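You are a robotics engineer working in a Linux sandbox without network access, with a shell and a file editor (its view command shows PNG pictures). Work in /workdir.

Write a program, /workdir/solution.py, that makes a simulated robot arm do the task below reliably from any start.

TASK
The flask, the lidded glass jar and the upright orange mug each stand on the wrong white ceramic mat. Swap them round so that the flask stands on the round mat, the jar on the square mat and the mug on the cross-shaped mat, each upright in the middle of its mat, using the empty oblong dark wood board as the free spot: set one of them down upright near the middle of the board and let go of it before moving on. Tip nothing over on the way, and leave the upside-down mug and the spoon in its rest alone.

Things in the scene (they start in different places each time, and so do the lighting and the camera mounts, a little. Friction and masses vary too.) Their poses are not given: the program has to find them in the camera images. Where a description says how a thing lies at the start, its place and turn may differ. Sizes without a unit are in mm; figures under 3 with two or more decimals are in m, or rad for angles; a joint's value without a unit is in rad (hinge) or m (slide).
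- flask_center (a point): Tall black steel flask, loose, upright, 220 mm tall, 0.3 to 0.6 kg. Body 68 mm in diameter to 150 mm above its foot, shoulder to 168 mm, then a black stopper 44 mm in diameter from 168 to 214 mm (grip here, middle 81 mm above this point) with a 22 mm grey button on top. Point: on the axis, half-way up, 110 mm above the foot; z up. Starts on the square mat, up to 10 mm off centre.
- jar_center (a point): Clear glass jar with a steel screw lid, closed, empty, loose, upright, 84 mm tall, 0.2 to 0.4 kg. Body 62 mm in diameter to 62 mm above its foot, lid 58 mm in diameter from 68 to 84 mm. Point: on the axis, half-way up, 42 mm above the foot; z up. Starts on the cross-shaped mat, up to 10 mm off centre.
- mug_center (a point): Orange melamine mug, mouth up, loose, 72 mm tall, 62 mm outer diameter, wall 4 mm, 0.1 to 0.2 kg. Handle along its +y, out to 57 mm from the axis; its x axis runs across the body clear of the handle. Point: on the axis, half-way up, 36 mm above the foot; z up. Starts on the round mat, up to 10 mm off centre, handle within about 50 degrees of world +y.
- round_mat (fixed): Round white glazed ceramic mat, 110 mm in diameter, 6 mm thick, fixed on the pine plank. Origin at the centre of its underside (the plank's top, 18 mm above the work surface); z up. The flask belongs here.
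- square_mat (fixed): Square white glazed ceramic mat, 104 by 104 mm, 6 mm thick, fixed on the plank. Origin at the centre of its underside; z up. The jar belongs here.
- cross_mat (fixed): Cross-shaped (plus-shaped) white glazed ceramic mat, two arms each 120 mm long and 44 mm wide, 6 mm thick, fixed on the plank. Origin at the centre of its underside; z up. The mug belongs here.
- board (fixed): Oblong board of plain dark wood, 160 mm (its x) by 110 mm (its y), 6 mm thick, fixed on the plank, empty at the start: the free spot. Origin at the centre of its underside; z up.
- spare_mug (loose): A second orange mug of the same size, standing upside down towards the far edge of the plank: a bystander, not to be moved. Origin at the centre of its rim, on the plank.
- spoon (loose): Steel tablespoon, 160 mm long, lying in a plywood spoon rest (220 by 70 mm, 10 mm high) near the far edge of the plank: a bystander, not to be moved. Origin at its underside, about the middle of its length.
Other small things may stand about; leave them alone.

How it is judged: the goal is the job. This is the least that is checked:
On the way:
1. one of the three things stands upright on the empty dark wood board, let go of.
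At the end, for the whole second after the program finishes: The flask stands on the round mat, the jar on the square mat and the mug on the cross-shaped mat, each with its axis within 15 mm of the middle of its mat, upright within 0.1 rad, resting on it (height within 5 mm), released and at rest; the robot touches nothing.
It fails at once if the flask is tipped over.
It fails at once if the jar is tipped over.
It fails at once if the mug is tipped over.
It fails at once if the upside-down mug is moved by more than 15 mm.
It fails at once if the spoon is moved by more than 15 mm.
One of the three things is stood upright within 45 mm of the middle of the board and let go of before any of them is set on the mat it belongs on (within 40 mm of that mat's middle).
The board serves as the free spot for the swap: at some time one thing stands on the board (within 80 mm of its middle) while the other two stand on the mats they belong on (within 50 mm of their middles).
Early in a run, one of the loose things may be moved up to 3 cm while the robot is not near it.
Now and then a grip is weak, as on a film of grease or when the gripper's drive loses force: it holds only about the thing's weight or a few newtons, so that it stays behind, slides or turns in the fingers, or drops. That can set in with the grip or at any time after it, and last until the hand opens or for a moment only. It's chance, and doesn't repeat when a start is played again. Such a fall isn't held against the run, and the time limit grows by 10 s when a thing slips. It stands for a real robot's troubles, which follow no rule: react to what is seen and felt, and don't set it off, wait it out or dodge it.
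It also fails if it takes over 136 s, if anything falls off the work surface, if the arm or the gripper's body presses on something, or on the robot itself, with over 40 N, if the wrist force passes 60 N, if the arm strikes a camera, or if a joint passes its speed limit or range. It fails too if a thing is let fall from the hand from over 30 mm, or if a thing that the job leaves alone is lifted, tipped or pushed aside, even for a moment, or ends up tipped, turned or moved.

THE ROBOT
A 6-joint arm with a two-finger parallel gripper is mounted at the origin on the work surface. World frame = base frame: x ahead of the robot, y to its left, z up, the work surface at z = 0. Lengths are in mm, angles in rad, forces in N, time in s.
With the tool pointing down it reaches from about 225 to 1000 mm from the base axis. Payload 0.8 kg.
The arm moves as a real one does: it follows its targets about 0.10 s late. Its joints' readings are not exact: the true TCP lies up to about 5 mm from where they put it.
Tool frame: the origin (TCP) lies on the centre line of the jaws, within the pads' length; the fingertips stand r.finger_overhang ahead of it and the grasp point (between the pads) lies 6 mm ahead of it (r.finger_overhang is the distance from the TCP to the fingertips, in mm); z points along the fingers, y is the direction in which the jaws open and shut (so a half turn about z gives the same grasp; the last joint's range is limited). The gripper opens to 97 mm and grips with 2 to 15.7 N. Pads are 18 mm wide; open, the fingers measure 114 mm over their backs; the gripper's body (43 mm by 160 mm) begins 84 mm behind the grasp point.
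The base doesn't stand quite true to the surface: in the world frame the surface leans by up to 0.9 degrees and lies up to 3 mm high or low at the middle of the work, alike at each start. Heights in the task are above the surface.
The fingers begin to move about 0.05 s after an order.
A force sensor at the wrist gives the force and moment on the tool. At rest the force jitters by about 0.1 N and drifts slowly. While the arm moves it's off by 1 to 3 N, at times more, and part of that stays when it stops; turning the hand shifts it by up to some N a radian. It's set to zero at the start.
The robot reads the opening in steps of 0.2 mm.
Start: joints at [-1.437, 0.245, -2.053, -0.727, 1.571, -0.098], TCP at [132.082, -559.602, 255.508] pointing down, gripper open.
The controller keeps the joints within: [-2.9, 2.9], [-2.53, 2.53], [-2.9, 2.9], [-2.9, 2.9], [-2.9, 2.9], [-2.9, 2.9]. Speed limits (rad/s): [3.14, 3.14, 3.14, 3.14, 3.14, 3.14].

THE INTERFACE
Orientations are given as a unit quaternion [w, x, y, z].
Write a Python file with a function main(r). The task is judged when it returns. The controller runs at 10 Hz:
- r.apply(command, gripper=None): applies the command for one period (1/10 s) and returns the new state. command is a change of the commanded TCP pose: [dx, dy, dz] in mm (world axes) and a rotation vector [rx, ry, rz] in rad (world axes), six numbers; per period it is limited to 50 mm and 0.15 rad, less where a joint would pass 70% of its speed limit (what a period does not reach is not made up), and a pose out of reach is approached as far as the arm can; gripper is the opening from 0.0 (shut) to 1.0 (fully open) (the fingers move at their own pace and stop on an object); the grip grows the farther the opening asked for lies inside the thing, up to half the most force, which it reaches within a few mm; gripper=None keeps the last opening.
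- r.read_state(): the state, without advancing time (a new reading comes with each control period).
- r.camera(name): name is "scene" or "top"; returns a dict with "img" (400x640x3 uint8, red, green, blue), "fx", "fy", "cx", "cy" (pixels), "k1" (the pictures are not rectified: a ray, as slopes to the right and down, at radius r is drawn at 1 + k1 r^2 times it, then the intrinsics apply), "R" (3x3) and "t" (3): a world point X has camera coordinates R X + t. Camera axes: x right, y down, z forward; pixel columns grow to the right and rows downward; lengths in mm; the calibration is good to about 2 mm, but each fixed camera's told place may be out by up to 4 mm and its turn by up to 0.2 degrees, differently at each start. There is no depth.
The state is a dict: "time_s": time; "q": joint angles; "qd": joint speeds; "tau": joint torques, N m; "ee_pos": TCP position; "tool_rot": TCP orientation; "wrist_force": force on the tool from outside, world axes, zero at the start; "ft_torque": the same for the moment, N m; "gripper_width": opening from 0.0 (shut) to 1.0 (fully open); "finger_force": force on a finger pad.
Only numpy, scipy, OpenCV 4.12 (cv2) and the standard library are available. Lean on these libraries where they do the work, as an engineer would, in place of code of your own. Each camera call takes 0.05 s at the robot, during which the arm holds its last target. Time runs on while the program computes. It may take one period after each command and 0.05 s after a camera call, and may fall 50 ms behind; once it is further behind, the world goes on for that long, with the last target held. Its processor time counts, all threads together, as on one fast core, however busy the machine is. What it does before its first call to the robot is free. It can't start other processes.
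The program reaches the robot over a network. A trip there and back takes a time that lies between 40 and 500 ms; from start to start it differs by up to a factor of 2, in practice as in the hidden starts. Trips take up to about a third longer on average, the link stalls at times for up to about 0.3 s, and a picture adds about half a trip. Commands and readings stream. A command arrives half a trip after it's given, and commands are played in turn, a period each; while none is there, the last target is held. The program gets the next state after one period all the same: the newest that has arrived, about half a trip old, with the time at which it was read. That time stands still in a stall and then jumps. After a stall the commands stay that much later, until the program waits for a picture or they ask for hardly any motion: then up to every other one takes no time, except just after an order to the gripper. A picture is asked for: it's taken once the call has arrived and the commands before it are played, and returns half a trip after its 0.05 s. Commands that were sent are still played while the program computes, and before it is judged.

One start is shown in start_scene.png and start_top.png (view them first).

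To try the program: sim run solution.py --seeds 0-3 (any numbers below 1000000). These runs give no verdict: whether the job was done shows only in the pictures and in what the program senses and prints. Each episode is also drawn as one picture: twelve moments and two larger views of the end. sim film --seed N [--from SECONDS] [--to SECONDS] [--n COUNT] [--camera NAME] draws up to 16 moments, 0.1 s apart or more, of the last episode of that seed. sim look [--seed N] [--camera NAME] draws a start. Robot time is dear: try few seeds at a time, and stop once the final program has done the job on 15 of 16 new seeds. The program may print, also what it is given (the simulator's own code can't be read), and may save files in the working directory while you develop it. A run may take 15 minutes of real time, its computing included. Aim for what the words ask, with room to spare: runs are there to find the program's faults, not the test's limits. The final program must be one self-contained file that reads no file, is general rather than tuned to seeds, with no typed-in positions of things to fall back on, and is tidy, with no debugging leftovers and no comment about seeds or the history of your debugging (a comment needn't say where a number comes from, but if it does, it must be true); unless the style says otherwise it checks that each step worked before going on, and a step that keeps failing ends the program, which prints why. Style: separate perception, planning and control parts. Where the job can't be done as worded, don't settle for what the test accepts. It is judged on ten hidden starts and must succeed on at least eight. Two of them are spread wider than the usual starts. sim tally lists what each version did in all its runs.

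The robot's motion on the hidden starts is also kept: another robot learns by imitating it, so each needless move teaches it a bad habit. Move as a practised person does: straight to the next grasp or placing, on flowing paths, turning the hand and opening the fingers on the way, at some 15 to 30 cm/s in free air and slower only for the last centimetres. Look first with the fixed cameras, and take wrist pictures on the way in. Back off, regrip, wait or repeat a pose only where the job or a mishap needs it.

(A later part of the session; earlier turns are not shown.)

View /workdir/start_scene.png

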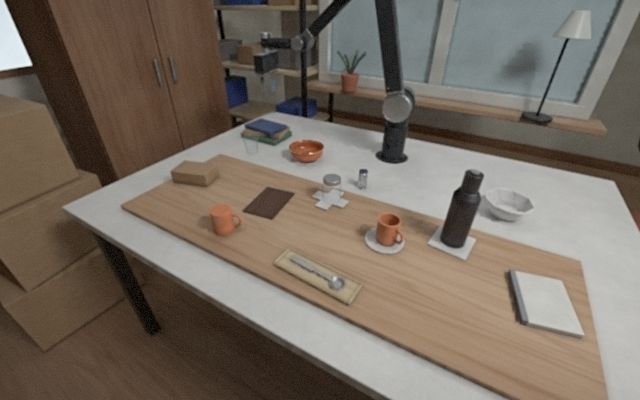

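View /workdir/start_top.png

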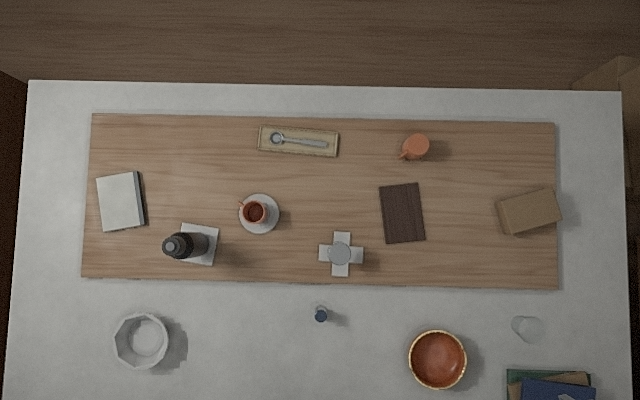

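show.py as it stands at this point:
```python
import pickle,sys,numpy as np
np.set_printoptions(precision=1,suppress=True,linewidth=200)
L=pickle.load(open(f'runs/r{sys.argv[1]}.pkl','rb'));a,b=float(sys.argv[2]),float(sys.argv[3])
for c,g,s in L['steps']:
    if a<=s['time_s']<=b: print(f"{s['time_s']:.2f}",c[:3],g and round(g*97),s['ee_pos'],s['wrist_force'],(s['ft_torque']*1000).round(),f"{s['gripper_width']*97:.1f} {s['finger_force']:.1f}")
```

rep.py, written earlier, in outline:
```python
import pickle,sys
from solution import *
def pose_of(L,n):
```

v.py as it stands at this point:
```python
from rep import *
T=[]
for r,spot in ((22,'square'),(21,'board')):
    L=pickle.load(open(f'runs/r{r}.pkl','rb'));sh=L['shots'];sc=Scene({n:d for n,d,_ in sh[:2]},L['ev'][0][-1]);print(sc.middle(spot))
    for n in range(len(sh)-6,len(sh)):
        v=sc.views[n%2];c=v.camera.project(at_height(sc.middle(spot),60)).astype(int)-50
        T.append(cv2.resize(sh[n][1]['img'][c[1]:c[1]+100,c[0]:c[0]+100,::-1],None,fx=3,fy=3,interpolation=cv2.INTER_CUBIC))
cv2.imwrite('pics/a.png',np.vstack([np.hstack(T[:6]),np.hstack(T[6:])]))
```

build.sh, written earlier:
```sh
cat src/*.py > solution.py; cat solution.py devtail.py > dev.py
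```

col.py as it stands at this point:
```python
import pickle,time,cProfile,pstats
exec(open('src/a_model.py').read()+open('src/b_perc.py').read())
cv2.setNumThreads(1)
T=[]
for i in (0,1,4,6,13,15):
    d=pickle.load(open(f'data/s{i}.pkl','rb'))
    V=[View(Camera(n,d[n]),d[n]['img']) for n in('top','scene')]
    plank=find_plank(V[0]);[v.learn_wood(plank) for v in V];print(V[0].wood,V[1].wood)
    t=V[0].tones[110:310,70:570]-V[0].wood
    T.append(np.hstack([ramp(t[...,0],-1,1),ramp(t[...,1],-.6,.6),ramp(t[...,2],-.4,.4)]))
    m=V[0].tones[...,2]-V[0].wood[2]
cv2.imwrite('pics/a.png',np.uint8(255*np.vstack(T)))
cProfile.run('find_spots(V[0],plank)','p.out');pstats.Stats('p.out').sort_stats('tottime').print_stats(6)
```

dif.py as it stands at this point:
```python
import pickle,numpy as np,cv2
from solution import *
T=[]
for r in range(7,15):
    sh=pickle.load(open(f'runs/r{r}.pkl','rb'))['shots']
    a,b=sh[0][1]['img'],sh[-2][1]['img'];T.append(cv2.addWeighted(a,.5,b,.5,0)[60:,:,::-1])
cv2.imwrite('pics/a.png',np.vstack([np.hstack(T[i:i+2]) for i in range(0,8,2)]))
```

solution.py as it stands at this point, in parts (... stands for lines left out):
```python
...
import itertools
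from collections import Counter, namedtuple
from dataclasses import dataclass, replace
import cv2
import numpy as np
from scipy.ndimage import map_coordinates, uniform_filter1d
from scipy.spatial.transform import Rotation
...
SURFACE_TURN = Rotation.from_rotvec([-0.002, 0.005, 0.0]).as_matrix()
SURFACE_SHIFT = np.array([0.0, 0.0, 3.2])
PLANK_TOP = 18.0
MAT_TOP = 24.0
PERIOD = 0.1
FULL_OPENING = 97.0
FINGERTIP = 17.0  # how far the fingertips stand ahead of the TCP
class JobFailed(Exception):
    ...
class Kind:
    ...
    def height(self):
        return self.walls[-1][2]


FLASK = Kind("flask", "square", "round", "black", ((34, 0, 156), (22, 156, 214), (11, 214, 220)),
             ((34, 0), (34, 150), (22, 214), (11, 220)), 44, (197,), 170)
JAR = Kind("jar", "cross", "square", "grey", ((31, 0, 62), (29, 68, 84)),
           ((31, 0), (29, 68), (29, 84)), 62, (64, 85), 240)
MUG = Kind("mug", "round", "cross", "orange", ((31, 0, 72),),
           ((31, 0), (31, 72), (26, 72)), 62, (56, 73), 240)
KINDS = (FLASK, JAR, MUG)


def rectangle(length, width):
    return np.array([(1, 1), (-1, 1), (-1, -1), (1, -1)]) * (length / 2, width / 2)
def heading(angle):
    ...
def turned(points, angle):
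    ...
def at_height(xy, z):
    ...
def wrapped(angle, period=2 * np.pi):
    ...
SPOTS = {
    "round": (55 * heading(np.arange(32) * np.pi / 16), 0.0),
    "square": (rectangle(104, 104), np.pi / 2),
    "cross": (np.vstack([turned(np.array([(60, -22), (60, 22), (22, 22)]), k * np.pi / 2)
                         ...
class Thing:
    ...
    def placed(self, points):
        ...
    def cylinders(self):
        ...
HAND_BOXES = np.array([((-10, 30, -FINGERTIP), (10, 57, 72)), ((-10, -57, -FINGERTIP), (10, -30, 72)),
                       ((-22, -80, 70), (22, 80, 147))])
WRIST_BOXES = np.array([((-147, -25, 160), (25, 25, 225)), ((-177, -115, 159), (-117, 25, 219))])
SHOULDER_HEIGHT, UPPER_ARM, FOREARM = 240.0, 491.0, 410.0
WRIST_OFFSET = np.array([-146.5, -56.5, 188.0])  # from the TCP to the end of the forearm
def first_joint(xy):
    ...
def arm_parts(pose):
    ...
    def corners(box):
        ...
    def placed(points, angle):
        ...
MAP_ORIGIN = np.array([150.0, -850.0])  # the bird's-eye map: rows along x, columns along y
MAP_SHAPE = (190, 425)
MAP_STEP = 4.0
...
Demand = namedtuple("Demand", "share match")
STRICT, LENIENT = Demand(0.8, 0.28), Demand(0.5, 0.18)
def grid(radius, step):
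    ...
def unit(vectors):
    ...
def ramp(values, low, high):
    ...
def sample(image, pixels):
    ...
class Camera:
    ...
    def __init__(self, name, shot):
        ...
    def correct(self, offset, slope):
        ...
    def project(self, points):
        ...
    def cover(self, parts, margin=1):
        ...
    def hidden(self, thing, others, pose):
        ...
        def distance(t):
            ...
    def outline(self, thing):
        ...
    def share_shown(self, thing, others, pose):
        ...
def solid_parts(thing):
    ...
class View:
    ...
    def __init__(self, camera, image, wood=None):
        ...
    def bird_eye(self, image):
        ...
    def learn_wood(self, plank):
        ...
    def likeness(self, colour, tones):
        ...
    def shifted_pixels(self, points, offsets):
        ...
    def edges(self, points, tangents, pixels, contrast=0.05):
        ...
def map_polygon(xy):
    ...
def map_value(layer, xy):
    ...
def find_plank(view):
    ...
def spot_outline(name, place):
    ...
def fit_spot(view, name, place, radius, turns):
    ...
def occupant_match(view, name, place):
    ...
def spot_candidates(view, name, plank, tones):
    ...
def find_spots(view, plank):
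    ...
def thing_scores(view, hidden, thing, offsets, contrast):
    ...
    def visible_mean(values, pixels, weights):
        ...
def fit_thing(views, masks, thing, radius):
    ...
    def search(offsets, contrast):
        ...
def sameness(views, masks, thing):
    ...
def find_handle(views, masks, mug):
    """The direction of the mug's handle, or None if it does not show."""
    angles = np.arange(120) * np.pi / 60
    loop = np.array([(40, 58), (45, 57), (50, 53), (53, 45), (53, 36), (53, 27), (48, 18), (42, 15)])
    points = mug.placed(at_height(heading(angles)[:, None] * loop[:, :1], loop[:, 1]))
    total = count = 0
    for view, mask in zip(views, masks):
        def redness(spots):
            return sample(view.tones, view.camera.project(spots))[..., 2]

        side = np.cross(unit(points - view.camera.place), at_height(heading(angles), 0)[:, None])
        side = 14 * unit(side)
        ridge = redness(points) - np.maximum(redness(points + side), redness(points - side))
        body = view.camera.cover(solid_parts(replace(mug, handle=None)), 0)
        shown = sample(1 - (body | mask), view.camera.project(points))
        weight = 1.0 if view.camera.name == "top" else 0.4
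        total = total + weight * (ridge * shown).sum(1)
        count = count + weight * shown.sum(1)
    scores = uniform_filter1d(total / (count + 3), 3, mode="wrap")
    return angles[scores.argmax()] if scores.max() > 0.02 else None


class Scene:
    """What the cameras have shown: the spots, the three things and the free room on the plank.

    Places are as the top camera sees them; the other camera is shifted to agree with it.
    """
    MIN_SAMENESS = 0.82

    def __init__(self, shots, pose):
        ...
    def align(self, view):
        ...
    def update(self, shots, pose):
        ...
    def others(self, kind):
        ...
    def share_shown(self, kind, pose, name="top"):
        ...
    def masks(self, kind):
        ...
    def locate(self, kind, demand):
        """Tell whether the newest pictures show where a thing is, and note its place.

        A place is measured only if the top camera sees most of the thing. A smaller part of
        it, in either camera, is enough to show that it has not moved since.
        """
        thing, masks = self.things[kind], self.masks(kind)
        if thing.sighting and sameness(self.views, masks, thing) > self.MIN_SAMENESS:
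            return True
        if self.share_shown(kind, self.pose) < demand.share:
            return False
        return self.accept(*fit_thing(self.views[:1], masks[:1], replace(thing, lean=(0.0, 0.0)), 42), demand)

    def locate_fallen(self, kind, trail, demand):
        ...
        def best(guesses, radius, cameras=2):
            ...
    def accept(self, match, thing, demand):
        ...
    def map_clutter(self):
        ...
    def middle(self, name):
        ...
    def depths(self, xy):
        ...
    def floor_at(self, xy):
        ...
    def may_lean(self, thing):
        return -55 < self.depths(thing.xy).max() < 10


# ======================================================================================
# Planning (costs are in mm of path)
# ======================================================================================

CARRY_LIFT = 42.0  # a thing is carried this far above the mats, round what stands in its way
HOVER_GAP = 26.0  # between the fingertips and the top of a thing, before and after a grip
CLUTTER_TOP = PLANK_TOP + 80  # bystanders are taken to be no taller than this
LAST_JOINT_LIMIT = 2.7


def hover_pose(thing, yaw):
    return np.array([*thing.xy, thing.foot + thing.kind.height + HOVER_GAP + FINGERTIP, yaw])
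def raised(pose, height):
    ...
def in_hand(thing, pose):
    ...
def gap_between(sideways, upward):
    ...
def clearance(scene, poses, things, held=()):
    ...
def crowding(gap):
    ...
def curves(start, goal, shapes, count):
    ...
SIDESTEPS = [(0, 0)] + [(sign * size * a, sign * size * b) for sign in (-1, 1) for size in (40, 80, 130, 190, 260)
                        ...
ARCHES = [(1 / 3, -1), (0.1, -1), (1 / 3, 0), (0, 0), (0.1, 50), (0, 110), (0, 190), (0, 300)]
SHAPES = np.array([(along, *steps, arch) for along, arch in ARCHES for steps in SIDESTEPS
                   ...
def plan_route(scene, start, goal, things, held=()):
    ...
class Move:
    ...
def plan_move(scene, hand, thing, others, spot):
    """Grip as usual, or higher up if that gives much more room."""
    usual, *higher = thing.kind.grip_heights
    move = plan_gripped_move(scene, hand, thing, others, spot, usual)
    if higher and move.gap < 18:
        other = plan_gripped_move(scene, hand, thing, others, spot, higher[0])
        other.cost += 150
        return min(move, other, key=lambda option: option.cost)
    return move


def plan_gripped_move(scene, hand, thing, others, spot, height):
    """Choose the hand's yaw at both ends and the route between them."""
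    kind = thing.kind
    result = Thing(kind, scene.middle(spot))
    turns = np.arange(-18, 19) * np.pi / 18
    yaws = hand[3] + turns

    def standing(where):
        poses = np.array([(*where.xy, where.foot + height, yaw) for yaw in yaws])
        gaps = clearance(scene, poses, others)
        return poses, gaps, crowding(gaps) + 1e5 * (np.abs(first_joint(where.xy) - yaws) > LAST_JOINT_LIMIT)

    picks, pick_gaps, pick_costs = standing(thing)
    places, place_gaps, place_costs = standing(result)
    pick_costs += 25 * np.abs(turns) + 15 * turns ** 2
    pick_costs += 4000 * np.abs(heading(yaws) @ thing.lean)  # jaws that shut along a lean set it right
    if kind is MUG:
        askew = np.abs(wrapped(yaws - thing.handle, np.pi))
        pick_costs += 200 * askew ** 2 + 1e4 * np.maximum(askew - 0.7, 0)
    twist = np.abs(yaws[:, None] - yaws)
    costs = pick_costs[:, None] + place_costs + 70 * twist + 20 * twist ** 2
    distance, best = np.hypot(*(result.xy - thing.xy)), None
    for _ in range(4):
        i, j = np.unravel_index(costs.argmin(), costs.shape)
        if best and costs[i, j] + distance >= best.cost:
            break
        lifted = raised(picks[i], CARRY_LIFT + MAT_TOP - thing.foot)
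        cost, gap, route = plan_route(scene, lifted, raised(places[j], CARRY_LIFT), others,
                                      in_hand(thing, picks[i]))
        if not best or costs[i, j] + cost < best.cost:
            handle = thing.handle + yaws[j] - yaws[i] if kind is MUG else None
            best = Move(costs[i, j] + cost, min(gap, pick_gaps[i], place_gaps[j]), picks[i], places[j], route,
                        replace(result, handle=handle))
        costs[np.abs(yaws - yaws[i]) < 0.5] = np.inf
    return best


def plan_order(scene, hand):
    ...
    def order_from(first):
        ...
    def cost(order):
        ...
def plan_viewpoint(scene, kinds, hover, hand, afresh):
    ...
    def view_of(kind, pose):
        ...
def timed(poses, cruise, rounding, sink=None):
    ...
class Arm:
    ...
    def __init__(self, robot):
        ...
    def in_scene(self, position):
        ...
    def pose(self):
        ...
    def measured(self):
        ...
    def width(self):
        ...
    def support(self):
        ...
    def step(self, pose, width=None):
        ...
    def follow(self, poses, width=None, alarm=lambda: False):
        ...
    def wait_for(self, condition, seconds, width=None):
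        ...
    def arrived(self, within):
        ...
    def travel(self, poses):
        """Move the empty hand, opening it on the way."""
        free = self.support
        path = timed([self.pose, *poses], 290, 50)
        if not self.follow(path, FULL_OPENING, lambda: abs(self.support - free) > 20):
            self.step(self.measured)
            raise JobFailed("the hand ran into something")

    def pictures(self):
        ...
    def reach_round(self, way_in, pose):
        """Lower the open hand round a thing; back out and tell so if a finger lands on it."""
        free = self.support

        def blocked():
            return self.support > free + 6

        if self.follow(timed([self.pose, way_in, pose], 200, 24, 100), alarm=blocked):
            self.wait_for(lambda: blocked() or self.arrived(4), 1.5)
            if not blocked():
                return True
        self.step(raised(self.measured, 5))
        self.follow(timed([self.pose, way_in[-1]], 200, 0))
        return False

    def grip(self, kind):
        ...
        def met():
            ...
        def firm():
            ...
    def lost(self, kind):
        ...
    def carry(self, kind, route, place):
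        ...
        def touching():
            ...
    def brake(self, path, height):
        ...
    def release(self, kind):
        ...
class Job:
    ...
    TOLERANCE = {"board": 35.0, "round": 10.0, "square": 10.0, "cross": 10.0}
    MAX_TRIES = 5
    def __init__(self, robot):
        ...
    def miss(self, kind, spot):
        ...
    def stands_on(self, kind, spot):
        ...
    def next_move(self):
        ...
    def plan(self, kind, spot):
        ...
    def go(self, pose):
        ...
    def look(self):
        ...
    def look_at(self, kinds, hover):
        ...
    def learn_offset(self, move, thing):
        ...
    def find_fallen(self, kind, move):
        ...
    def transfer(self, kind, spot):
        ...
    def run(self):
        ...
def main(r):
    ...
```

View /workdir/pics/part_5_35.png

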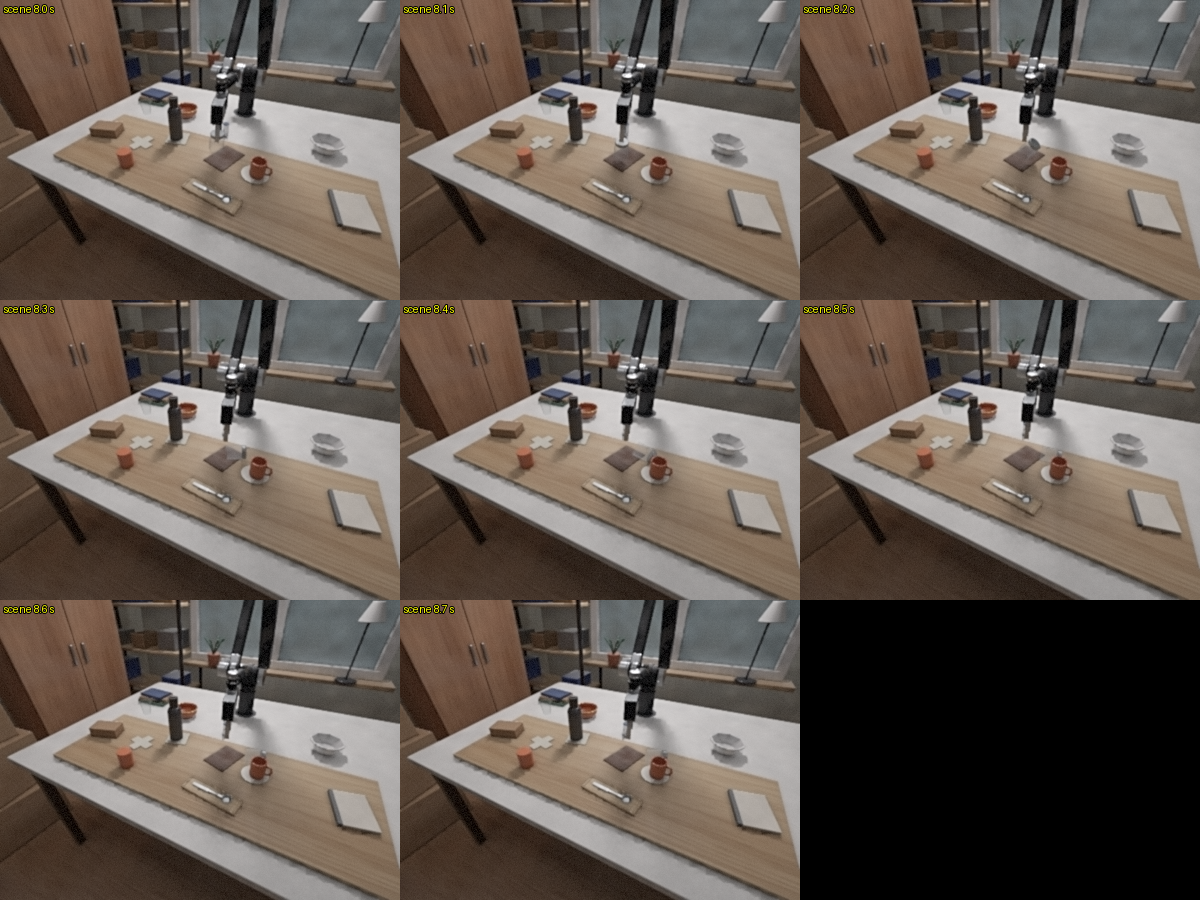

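```bash
cd /workdir; python3 - <<'E'
s=open('src/a_model.py').read()
s=s.replace("(64, 85), 240","(64, 72, 85), 200").replace("(56, 73), 240","(56, 73), 230")
open('src/a_model.py','w').write(s)
s=open('src/c_plan.py').read()
s=s.replace("CARRY_LIFT = 42.0  # a thing is carried this far above the mats, round what stands in its way\n","")
a=s.index("    usual, *higher");b=s.index("def plan_gripped_move")
s=s[:a]+'''    moves = []
    for height in thing.kind.grip_heights:
        moves.append(plan_gripped_move(scene, hand, thing, others, spot, height))
        moves[-1].cost += 12 * (height - thing.kind.grip_heights[0])
        if moves[-1].gap >= 18:
            break
    return min(moves, key=lambda move: move.cost)


'''+s[b:]
s=s.replace('''    """Choose the hand's yaw at both ends and the route between them."""
    kind = thing.kind
''','''    """Choose the hand's yaw at both ends and the route between them.

    The thing is carried low, round what stands in its way, but high enough not to scrape if it
    slides right down to the fingertips.
    """
    kind = thing.kind
    lift = max(kind.height - height + FINGERTIP, 20) + 6
''').replace("CARRY_LIFT","lift").replace('''others,
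                                      in_hand(thing, picks[i]))''',"others, in_hand(thing, picks[i]))")
s=s.replace("lift = max(kind.height - height + FINGERTIP, 20) + 6","lift = np.clip(kind.height - height + FINGERTIP + 6, 26, 42)")
open('src/c_plan.py','w').write(s)
E
sh build.sh; awk 'length>120' solution.py; python3 syn.py; cat dev.py inj.py > devinj.py; sim run devinj.py --seeds 25,35 | grep -v drawn; sim run solution.py --seeds 200-207 | grep -v "set down\|drawn\|printed"; sim tally | tail -2
```

```text
[[17. 24. 17.]
 [18. 26. 18.]
 [20. 28. 20.]
 [29. 33. 30.]] [ 42.  42.  42.  42. 124.] [1.51, 2.69, 0.1]
seed 25: ran (9.75 s, 0.17 s of it while the program computed)
  peaks (forces smoothed over 0.04 s; joint_speed as a share of its limit): {'wrist_N': 32.18, 'joint_speed': 0.21}
  printed:
       inject jar [ 2. 12. 42.  0.] 7.2
    stopped: the hand ran into something
       final {'flask': [-7.5, 300.5], 'jar': [96.9, -443.3], 'mug': [-94.5, -121.5]}
       log 24 looks 2
seed 35: ran (40.86 s, 0.62 s of it while the program computed)
  peaks (forces smoothed over 0.04 s; joint_speed as a share of its limit): {'wrist_N': 29.28, 'joint_speed': 0.35}
  printed:
       inject mug [ 2.  7. 37.  0.] 6.9
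       t=4.4-8.5 gap 106 yaw -1.51>-1.51 top 39 dz 74.2 off [0. 0.] mug to board: it slipped out of the fingers
       t=10.6-17.7 gap 42 yaw -1.51>-1.51 top 42 dz -8.3 off [0. 0.] flask to round: set down
       inject jar [ 2. -3. 37.  0.] 25.1
       t=22.1-26.9 gap 64 yaw -1.51>-1.51 top 42 dz 80.6 off [1.7 0.1] jar to square: it slipped out of the fingers
       t=26.9-30.9 gap 56 yaw -1.51>-1.51 top 42 dz -2.6 off [1.7 0.1] jar to square: set down
       t=33.0-38.2 gap 32 yaw -1.86>-1.86 top 39 dz -2.5 off [0.8 0. ] mug to cross: set down
    done; seen off the middle of its mat: flask 2.8 mm, jar 2.5 mm, mug 1.8 mm
       final {'flask': [2.0, 2.0], 'jar': [-1.5, -2.0], 'mug': [1.5, -1.0]}
       log 25 looks 9
2 run
seed 200: ran (36.89 s, 0.42 s of it while the program computed)
  peaks (forces smoothed over 0.04 s; joint_speed as a share of its limit): {'wrist_N': 15.15, 'joint_speed': 0.27}
    done; seen off the middle of its mat: flask 4.5 mm, jar 2.9 mm, mug 2.1 mm
seed 201: ran (37.34 s, 1.01 s of it while the program computed)
  peaks (forces smoothed over 0.04 s; joint_speed as a share of its limit): {'wrist_N': 15.84, 'joint_speed': 0.29}
    done; seen off the middle of its mat: flask 2.9 mm, jar 2.9 mm, mug 3.6 mm
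seed 202: ran (37.74 s, 1.0 s of it while the program computed)
  peaks (forces smoothed over 0.04 s; joint_speed as a share of its limit): {'wrist_N': 13.99, 'joint_speed': 0.44}
    mug to cross: it slipped out of the fingers
    done; seen off the middle of its mat: flask 2.5 mm, jar 4.3 mm, mug 1.1 mm
seed 203: ran (37.0 s, 0.42 s of it while the program computed)
  peaks (forces smoothed over 0.04 s; joint_speed as a share of its limit): {'wrist_N': 15.92, 'joint_speed': 0.31}
    done; seen off the middle of its mat: flask 6.0 mm, jar 4.5 mm, mug 1.6 mm
seed 204: ran (35.65 s, 0.24 s of it while the program computed)
  peaks (forces smoothed over 0.04 s; joint_speed as a share of its limit): {'wrist_N': 15.13, 'joint_speed': 0.24}
    done; seen off the middle of its mat: flask 3.5 mm, jar 2.8 mm, mug 1.6 mm
seed 205: ran (36.4 s, 0.65 s of it while the program computed)
  peaks (forces smoothed over 0.04 s; joint_speed as a share of its limit): {'wrist_N': 12.17, 'joint_speed': 0.37}
    done; seen off the middle of its mat: flask 3.2 mm, jar 3.0 mm, mug 2.5 mm
seed 206: ran (42.38 s, 0.38 s of it while the program computed)
  peaks (forces smoothed over 0.04 s; joint_speed as a share of its limit): {'wrist_N': 14.44, 'joint_speed': 0.29}
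    mug to board: it slipped out of the fingers
    done; seen off the middle of its mat: flask 3.5 mm, jar 2.5 mm, mug 5.1 mm
seed 207: ran (37.54 s, 0.92 s of it while the program computed)
  peaks (forces smoothed over 0.04 s; joint_speed as a share of its limit): {'wrist_N': 13.46, 'joint_speed': 0.45}
    done; seen off the middle of its mat: flask 5.2 mm, jar 3.6 mm, mug 2.5 mm
8 run
version 11, devinj.py: 2 runs, on seeds 25,35; peak wrist force 32 N, highest fall 28 mm, largest shift of a thing to be left alone 0 mm
version 12, solution.py as it stands: 8 runs, on seeds 200-207; peak wrist force 16 N, highest fall 0 mm, largest shift of a thing to be left alone 0 mm
```

```bash
cd /workdir; python3 show.py 24 7.3 8.6; sim run dev.py --seeds 202,206,110,112 | grep -v "drawn\|printed"
```

```text
7.44 [ -2.5 -15.9  -0.4] 64 [ 571.9 -198.4  135.2] [-0.7 -1.  -2.6] [-133.   16.   -6.] 62.2 7.8
7.54 [-1.2 -8.  -4.2] 48 [ 571.3 -201.   133.7] [-0.   2.4 -2.5] [217. -17.  -2.] 62.2 7.8
7.64 [-0.4 -2.7 -5. ] None [ 569.3 -215.8  133.1] [-0.   0.7  0.1] [-14.  -6.  -1.] 63.2 0.0
7.75 [-0.1 -0.9 -5. ] None [ 567.4 -233.9  132.5] [ 0.9 -0.8  0.9] [ -30. -115.    2.] 60.8 0.0
7.85 [ 0.1  0.  20.7] None [ 567.7 -242.   129.8] [-2.9  3.3 16.4] [628. 224.  21.] 53.4 10.0
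7.94 [ 0. -0.  6.] None [ 570.7 -246.3  129.6] [-4.8  4.4 29.5] [773. 927. -11.] 53.4 15.9
8.04 [0.6 0.1 3.2] 97 [ 572.5 -248.   129.5] [ 1.9  2.  21.1] [ 274. -461.    7.] 53.6 15.9
8.14 [2.4 0.4 9.3] None [ 567.  -245.7  133.1] [0.2 0.2 0.7] [-20.  -0.   2.] 49.4 0.0
8.24 [ -0.7  -2.4 -22.2] None [ 565.5 -244.9  139.9] [ 0.  -0.1  0.9] [-9. -1.  2.] 50.8 0.0
seed 202: ran (34.64 s, 1.61 s of it while the program computed)
  peaks (forces smoothed over 0.04 s; joint_speed as a share of its limit): {'wrist_N': 14.03, 'joint_speed': 0.44}
       t=3.8-9.4 gap 27 yaw -0.82>-0.82 top 39 dz -3.0 off [0. 0.] mug to board: set down
       t=11.7-16.1 gap 150 yaw -0.82>-0.82 top 42 dz -3.7 off [0.4 0.4] flask to round: set down
       t=19.3-25.6 gap 34 yaw -0.82>-0.82 top 42 dz -4.3 off [1.6 1.5] jar to square: set down
       t=27.9-31.9 gap 133 yaw -1.51>-1.51 top 39 dz -2.3 off [1.9 1.8] mug to cross: set down
    done; seen off the middle of its mat: flask 2.9 mm, jar 4.3 mm, mug 1.8 mm
       final {'flask': [2.5, 1.5], 'jar': [3.5, -2.5], 'mug': [-1.5, 1.0]}
       log 26 looks 6
seed 206: ran (40.39 s, 0.81 s of it while the program computed)
  peaks (forces smoothed over 0.04 s; joint_speed as a share of its limit): {'wrist_N': 14.21, 'joint_speed': 0.26}
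       t=4.0-11.6 gap 26 yaw -1.69>-1.69 top 39 dz -3.5 off [0. 0.] mug to board: set down
       t=15.0-19.6 gap 62 yaw -1.69>-1.69 top 42 dz -2.2 off [-0.8  0.1] flask to round: set down
       t=22.8-28.7 gap 40 yaw -1.69>-1.69 top 42 dz -4.7 off [ 0.8 -0.1] jar to square: set down
       t=33.2-37.7 gap 88 yaw -1.69>-1.69 top 39 dz -2.0 off [ 0.1 -0. ] mug to cross: set down
    done; seen off the middle of its mat: flask 3.0 mm, jar 3.2 mm, mug 2.5 mm
       final {'flask': [3.0, 0.5], 'jar': [-1.0, 3.0], 'mug': [-0.5, 2.5]}
       log 29 looks 8
seed 110: ran (37.43 s, 0.74 s of it while the program computed)
  peaks (forces smoothed over 0.04 s; joint_speed as a share of its limit): {'wrist_N': 9.89, 'joint_speed': 0.19}
       t=4.0-8.5 gap 141 yaw -1.34>-1.34 top 42 dz -4.1 off [0. 0.] flask to board: set down
       t=11.9-17.9 gap 30 yaw -1.34>-1.34 top 42 dz -3.0 off [-3.9 -0.9] jar to square: set down
       t=20.2-24.4 gap 58 yaw -1.16>-1.16 top 39 dz -3.1 off [-4.3 -1. ] mug to cross: set down
       t=27.9-34.4 gap 29 yaw -1.16>-1.16 top 42 dz -3.2 off [-5.9 -3. ] flask to round: set down
    done; seen off the middle of its mat: flask 1.1 mm, jar 1.1 mm, mug 4.1 mm
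       final {'flask': [-0.5, -1.0], 'jar': [-1.0, 0.5], 'mug': [-4.0, -1.0]}
       log 28 looks 6
seed 112: ran (38.11 s, 0.88 s of it while the program computed)
  peaks (forces smoothed over 0.04 s; joint_speed as a share of its limit): {'wrist_N': 14.06, 'joint_speed': 0.2}
       t=3.2-10.9 gap 34 yaw -1.34>-1.34 top 42 dz -2.8 off [0. 0.] jar to board: set down
       t=14.4-19.3 gap 73 yaw -1.69>-1.69 top 39 dz -4.5 off [0.3 0.1] mug to cross: set down
       t=22.3-27.4 gap 94 yaw -1.69>-1.69 top 42 dz -4.0 off [ 2.1 -1.3] flask to round: set down
       t=30.5-35.3 gap 61 yaw -1.69>-1.69 top 42 dz -2.6 off [ 1.6 -1.1] jar to square: set down
    done; seen off the middle of its mat: flask 1.1 mm, jar 3.5 mm, mug 3.0 mm
       final {'flask': [-1.0, -0.5], 'jar': [-3.5, 0.0], 'mug': [3.0, -0.5]}
       log 27 looks 6
4 run
```

```bash
cd /workdir; cat > v.py <<'E'
from rep import *
for r in list(range(7,15))+[26,27,28,29]:
    S=pickle.load(open(f'runs/r{r}.pkl','rb'))['steps'];on=False;out=[]
    for c,g,s in S:
        if g is not None and g<.55: on='w';buf=[]
        if on=='w' and s['finger_force']>5: on=True
        if on is True: buf.append((s['gripper_width']*97,s['finger_force']))
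        if g==1 and on is True: on=False;out.append(np.min(buf,0))
    print(r,*out)
L=pickle.load(open('runs/r29.pkl','rb'));sh=L['shots'];sc=Scene({n:d for n,d,_ in sh[:2]},L['ev'][0][-1])
print([(round(sh[n-1][2]['time_s'],1),pose_of(L,n)) for n in range(2,len(sh)+1,2)],[(e[0],e[1],round(e[7],2),e[9]) for e in L['ev']])
for n in range(4,len(sh)+1,2):
    sc.update({n:d for n,d,_ in sh[n-2:n]},pose_of(L,n))
    for e in L['ev']:
        if e[0]==n: k=K[e[1]];sc.things[k]=t=Thing(k,e[3],e[4],e[6]);t.sighting=list(zip(sc.views,sc.masks(k)))
    print(n,[(k.name,f'{sameness(sc.views,sc.masks(k),sc.things[k]):.2f} {sc.share_shown(k,sc.pose):.2f} {sc.share_shown(k,sc.pose,"scene"):.2f}') for k in KINDS])
E
python3 v.py
```

```text
7 [62.2  7.8] [62.2  7.8] [44.   7.8] [61.5  7.8]
8 [61.8  7.8] [61.5  7.8] [44.   7.8] [62.2  7.8]
9 [44.   7.8] [62.   7.8] [62.   7.8] [44.   7.8]
10 [61.8  7.8] [61.5  7.8] [44.   7.8] [62.   7.8]
11 [43.6  7.8] [61.3  7.7] [60.6  7.8] [43.6  7.8]
12 [62.2  7.8] [62.7  7.8] [44.   7.8] [62.2  7.8]
13 [61.8  7.8] [60.6  7.8] [44.   7.8] [61.5  7.8]
14 [61.5  7.8] [60.6  2.9] [44.   7.8] [62.   7.8]
26 [62.   7.8] [44.   7.8] [61.8  7.8] [60.8  7.8]
27 [61.5  7.8] [62.7  7.8] [44.   7.7] [61.5  7.8]
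28 [44.   7.7] [62.2  7.8] [60.8  7.8] [44.   7.8]
29 [60.8  7.8] [44.   7.8] [62.2  7.8] [60.6  7.8]
[(0.3, array([ 132. , -559.1,  253.2,   -1.3])), (3.0, array([ 544.6, -370.1,  140.1,   -1.5])), (4.0, array([ 519.6, -413.9,  154.5,   -1.5])), (14.9, array([ 663.9, -227. ,  286.5,   -1.7])), (22.7, array([561.9, 143.1, 175.6,  -1.7])), (32.0, array([584.6, 345.8, 138. ,  -1.7])), (33.1, array([560.3, 389.8, 152.7,  -1.7])), (39.0, array([539. , 192.4, 172.8,  -1.7]))] [(2, 'flask', np.float32(0.49), True), (2, 'jar', np.float32(0.36), True), (2, 'mug', np.float32(0.54), True), (8, 'mug', np.float32(0.62), True), (10, 'flask', np.float32(0.48), True), (12, 'jar', np.float32(0.43), True), (16, 'mug', np.float32(0.54), True)]
4 [('flask', '0.97 1.00 0.62'), ('jar', '0.98 1.00 1.00'), ('mug', '0.76 0.60 0.13')]
6 [('flask', '0.98 1.00 0.89'), ('jar', '1.00 1.00 1.00'), ('mug', '0.85 1.00 0.29')]
8 [('flask', '0.92 0.54 1.00'), ('jar', '0.96 1.00 1.00'), ('mug', '1.00 1.00 1.00')]
10 [('flask', '1.00 1.00 1.00'), ('jar', '0.89 0.36 0.75'), ('mug', '0.96 1.00 1.00')]
12 [('flask', '0.99 1.00 0.95'), ('jar', '1.00 1.00 1.00'), ('mug', '0.81 0.57 0.71')]
14 [('flask', '0.99 1.00 0.95'), ('jar', '0.97 1.00 1.00'), ('mug', '0.86 1.00 1.00')]
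16 [('flask', '0.99 1.00 0.95'), ('jar', '1.00 1.00 1.00'), ('mug', '1.00 1.00 1.00')]
```

```bash
cd /workdir; cat > v.py <<'E'
from rep import *
cv2.setNumThreads(1)
R={k:[] for k in KINDS}
for r in list(range(7,15))+[26,27,28,29]:
  L=pickle.load(open(f'runs/r{r}.pkl','rb'));sh=L['shots'];sc=Scene({n:d for n,d,_ in sh[:2]},L['ev'][0][-1])
  for n in range(4,len(sh)-1,2):
    p=pose_of(L,n);sc.update({n:d for n,d,_ in sh[n-2:n]},p)
    k=min(KINDS,key=lambda k:np.hypot(*(sc.things[k].xy-p[:2])));t=sc.things[k]
    if np.hypot(*(t.xy-p[:2]))<15:
        M=sc.masks(k);row=[sameness(sc.views,M,t)]
        for D in (6,12,20,30):
            z=[]
            for a in np.arange(10)*np.pi/5+.4:
                V=[]
                for i,v in enumerate(sc.views):
                    h=24+k.height*.75;du=v.camera.project(at_height(t.xy+D*heading(a),h))-v.camera.project(at_height(t.xy,h))
                    # paste the thing, as last seen clearly, at its moved place
                    w=View.__new__(View);w.camera=v.camera;w.slopes=[cv2.warpAffine(g,np.c_[np.eye(2),du],(640,400)) for g in t.sighting[i][0].slopes];V.append(w)
                z.append(sameness(V,M,t))
            row.append(max(z))
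        R[k].append(row)
    for e in L['ev']:
        if e[0]==n: k=K[e[1]];sc.things[k]=t=Thing(k,e[3],e[4],e[6]);t.sighting=list(zip(sc.views,sc.masks(k)))
for k in KINDS: a=np.array(R[k]);print(k.name,len(a),'unmoved',np.sort(a[:,0])[:5].round(2).tolist(),'moved 6/12/20/30 max',a[:,1:].max(0).round(2).tolist())
E
python3 v.py
```

```text
flask 15 unmoved [0.9200000166893005, 0.9700000286102295, 0.9700000286102295, 0.9700000286102295, 0.9700000286102295] moved 6/12/20/30 max [0.9100000262260437, 0.7599999904632568, 0.6100000143051147, 0.5]
jar 19 unmoved [0.5199999809265137, 0.699999988079071, 0.800000011920929, 0.8299999833106995, 0.8600000143051147] moved 6/12/20/30 max [0.8500000238418579, 0.6299999952316284, 0.5099999904632568, 0.41999998688697815]
mug 14 unmoved [0.7599999904632568, 0.8100000023841858, 0.9200000166893005, 0.9300000071525574, 0.9399999976158142] moved 6/12/20/30 max [0.8500000238418579, 0.6200000047683716, 0.44999998807907104, 0.28999999165534973]
```

```bash
cd /workdir; python3 - <<'E'
s=open('src/b_perc.py').read()
s=s.replace("    MIN_SAMENESS = 0.82\n","    MIN_SAMENESS = {FLASK: 0.85, JAR: 0.74, MUG: 0.74}  # the flask's long sides hide small shifts\n").replace("> self.MIN_SAMENESS:","> self.MIN_SAMENESS[kind]:")
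open('src/b_perc.py','w').write(s)
s=open('src/d_ctrl.py').read()
s=s.replace('''        free = self.support
        path = timed([self.pose, *poses], 290, 50)
        if not self.follow(path, FULL_OPENING, lambda: abs(self.support - free) > 20):''','''        path = timed([self.pose, *poses], 290, 50)
        self.follow(path[:4], FULL_OPENING)  # the first readings may still show the last contact
        if not self.follow(path[4:], alarm=lambda: np.linalg.norm(self.state["wrist_force"]) > 22):''')
open('src/d_ctrl.py','w').write(s)
E
sh build.sh; awk 'length>120' solution.py; sim run solution.py --seeds 300-315 > final.txt; grep -v "set down\|drawn\|printed" final.txt | sed 's/(forces smoothed.*limit)//'; sim tally | tail -1
```

```text
seed 300: ran (34.5 s, 0.64 s of it while the program computed)
  peaks : {'wrist_N': 13.26, 'joint_speed': 0.24}
    done; seen off the middle of its mat: flask 2.5 mm, jar 5.5 mm, mug 0.5 mm
seed 301: ran (33.18 s, 0.28 s of it while the program computed)
  peaks : {'wrist_N': 13.91, 'joint_speed': 0.31}
    done; seen off the middle of its mat: flask 2.2 mm, jar 3.5 mm, mug 2.1 mm
seed 302: ran (38.05 s, 0.65 s of it while the program computed)
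  peaks : {'wrist_N': 7.48, 'joint_speed': 0.32}
    done; seen off the middle of its mat: flask 1.1 mm, jar 5.1 mm, mug 5.7 mm
seed 303: ran (36.88 s, 0.32 s of it while the program computed)
  peaks : {'wrist_N': 13.13, 'joint_speed': 0.28}
    done; seen off the middle of its mat: flask 2.0 mm, jar 1.1 mm, mug 3.5 mm
seed 304: ran (39.88 s, 0.37 s of it while the program computed)
  peaks : {'wrist_N': 13.23, 'joint_speed': 0.23}
    jar to square: it slipped out of the fingers
    done; seen off the middle of its mat: flask 1.5 mm, jar 1.4 mm, mug 1.0 mm
seed 305: ran (49.63 s, 0.33 s of it while the program computed)
  peaks : {'wrist_N': 10.98, 'joint_speed': 0.23}
    jar to square: it slipped out of the fingers
    done; seen off the middle of its mat: flask 0.5 mm, jar 3.5 mm, mug 4.2 mm
seed 306: ran (34.87 s, 0.23 s of it while the program computed)
  peaks : {'wrist_N': 15.14, 'joint_speed': 0.17}
    done; seen off the middle of its mat: flask 2.2 mm, jar 3.9 mm, mug 2.0 mm
seed 307: ran (35.31 s, 0.31 s of it while the program computed)
  peaks : {'wrist_N': 16.34, 'joint_speed': 0.39}
    done; seen off the middle of its mat: flask 5.9 mm, jar 6.3 mm, mug 0.7 mm
seed 308: ran (38.89 s, 0.22 s of it while the program computed)
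  peaks : {'wrist_N': 16.3, 'joint_speed': 0.2}
    jar to square: it slipped out of the fingers
    done; seen off the middle of its mat: flask 3.2 mm, jar 3.4 mm, mug 1.6 mm
seed 309: ran (37.63 s, 0.31 s of it while the program computed)
  peaks : {'wrist_N': 16.15, 'joint_speed': 0.25}
    done; seen off the middle of its mat: flask 1.1 mm, jar 2.9 mm, mug 3.0 mm
seed 310: ran (35.52 s, 0.56 s of it while the program computed)
  peaks : {'wrist_N': 13.89, 'joint_speed': 0.19}
    done; seen off the middle of its mat: flask 4.0 mm, jar 2.5 mm, mug 1.1 mm
seed 311: ran (36.36 s, 0.44 s of it while the program computed)
  peaks : {'wrist_N': 11.57, 'joint_speed': 0.17}
    mug to cross: it slipped out of the fingers
    done; seen off the middle of its mat: flask 1.0 mm, jar 2.5 mm, mug 2.5 mm
seed 312: ran (40.9 s, 0.28 s of it while the program computed)
  peaks : {'wrist_N': 11.49, 'joint_speed': 0.23}
    jar to square: it slipped out of the fingers
    done; seen off the middle of its mat: flask 2.1 mm, jar 3.6 mm, mug 0.5 mm
seed 313: ran (37.93 s, 0.32 s of it while the program computed)
  peaks : {'wrist_N': 16.21, 'joint_speed': 0.22}
    done; seen off the middle of its mat: flask 1.4 mm, jar 3.0 mm, mug 3.6 mm
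seed 314: ran (38.87 s, 0.5 s of it while the program computed)
  peaks : {'wrist_N': 8.93, 'joint_speed': 0.41}
    mug to cross: it slipped out of the fingers
    done; seen off the middle of its mat: flask 1.6 mm, jar 4.3 mm, mug 1.0 mm
seed 315: ran (39.35 s, 0.37 s of it while the program computed)
  peaks : {'wrist_N': 15.24, 'joint_speed': 0.22}
    flask to round: it slipped out of the fingers
    done; seen off the middle of its mat: flask 5.0 mm, jar 3.2 mm, mug 1.6 mm
16 run
version 14, solution.py as it stands: 16 runs, on seeds 300-315; peak wrist force 16 N, highest fall 0 mm, largest shift of a thing to be left alone 0 mm
```

```bash
cd /workdir; grep -A9 "^seed 30[58]: " final.txt | grep -v peaks; python3 - <<'E'
import cv2,glob,numpy as np
T=[cv2.imread(glob.glob(f'pics/film_*_{s}.png')[0])[780:1070,:600] for s in range(300,316)]+[np.zeros((290,600,3),np.uint8)]*2
cv2.imwrite('pics/a.png',np.vstack([np.hstack(T[i:i+3]) for i in range(0,18,3)]))
E
sed -n 1,125p solution.py | head -60; grep -n -i "seed\|debug\|open(" solution.py
```

View /workdir/pics/a.png

```text
seed 305: ran (49.63 s, 0.33 s of it while the program computed)
  printed:
    flask to board: set down
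    jar to square: it slipped out of the fingers
    jar to square: set down
    mug to cross: set down
    flask to round: set down
    flask to round: set down
    done; seen off the middle of its mat: flask 0.5 mm, jar 3.5 mm, mug 4.2 mm
--
seed 308: ran (38.89 s, 0.22 s of it while the program computed)
  printed:
    mug to board: set down
    flask to round: set down
    jar to square: it slipped out of the fingers
    jar to square: set down
    mug to cross: set down
    done; seen off the middle of its mat: flask 3.2 mm, jar 3.4 mm, mug 1.6 mm
seed 309: ran (37.63 s, 0.31 s of it while the program computed)
"""Swap the flask, the jar and the mug onto their own mats, by way of the free board.

The parts, in order: models, perception, planning, control, and the job itself.
Lengths are in mm and angles in rad. Everything is worked out in the surface frame (the
world frame levelled to the work surface). A hand pose is [x, y, z, yaw] of the TCP with the
fingers pointing down; the jaws shut along the direction yaw + 90 degrees.
"""
import itertools
from collections import Counter, namedtuple
from dataclasses import dataclass, replace

import cv2
import numpy as np
from scipy.ndimage import map_coordinates, uniform_filter1d
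from scipy.spatial.transform import Rotation

# ======================================================================================
# Models
# ======================================================================================

# How the work surface stands to the base: world = SURFACE_TURN @ point + SURFACE_SHIFT.
SURFACE_TURN = Rotation.from_rotvec([-0.002, 0.005, 0.0]).as_matrix()
SURFACE_SHIFT = np.array([0.0, 0.0, 3.2])

PLANK_TOP = 18.0
MAT_TOP = 24.0
PERIOD = 0.1
FULL_OPENING = 97.0
FINGERTIP = 17.0  # how far the fingertips stand ahead of the TCP


class JobFailed(Exception):
    """A step cannot be done; the message says why."""


@dataclass(frozen=True)
class Kind:
    """The shape of a loose thing, how it is gripped and where it belongs."""
    name: str
    start: str
    home: str
    colour: str
    walls: tuple  # cylinders: (radius, bottom, top)
    rings: tuple  # circular edges that show in a picture: (radius, height)
    grip_width: float
    grip_heights: tuple  # of the TCP above the foot: the usual one, then any for a tight spot
    carry_speed: float

    @property
    def height(self):
        return self.walls[-1][2]


FLASK = Kind("flask", "square", "round", "black", ((34, 0, 156), (22, 156, 214), (11, 214, 220)),
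             ((34, 0), (34, 150), (22, 214), (11, 220)), 44, (197,), 170)
JAR = Kind("jar", "cross", "square", "grey", ((31, 0, 62), (29, 68, 84)),
           ((31, 0), (29, 68), (29, 84)), 62, (64, 72, 85), 200)
MUG = Kind("mug", "round", "cross", "orange", ((31, 0, 72),),
           ((31, 0), (31, 72), (26, 72)), 62, (56, 73), 230)
KINDS = (FLASK, JAR, MUG)
```

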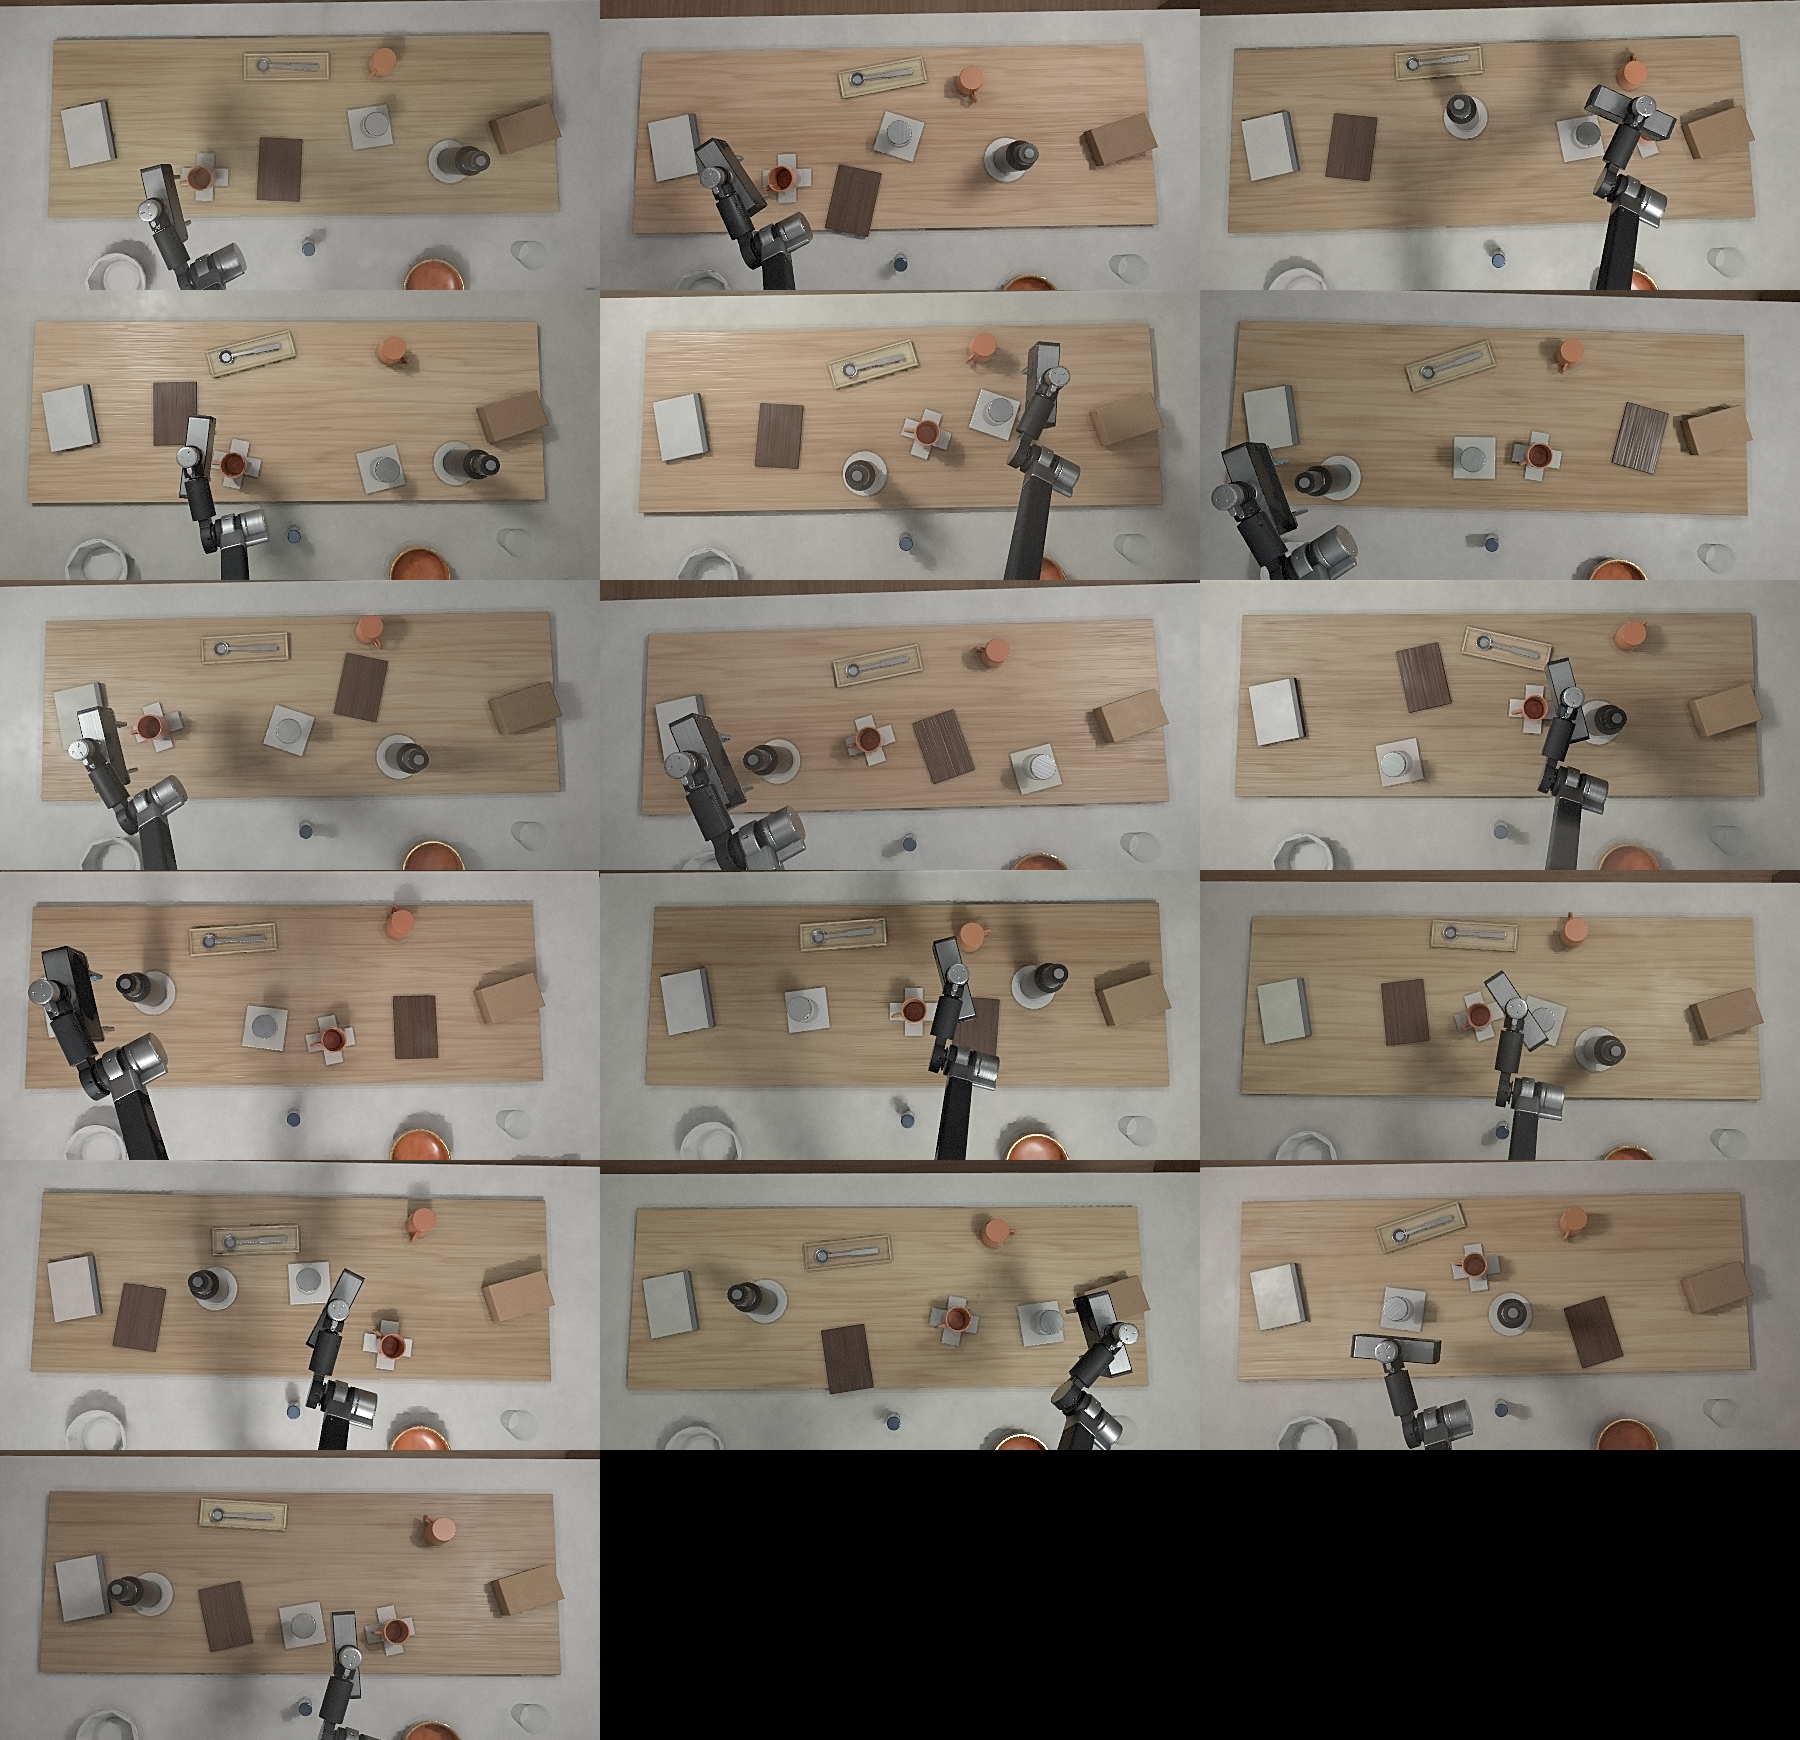

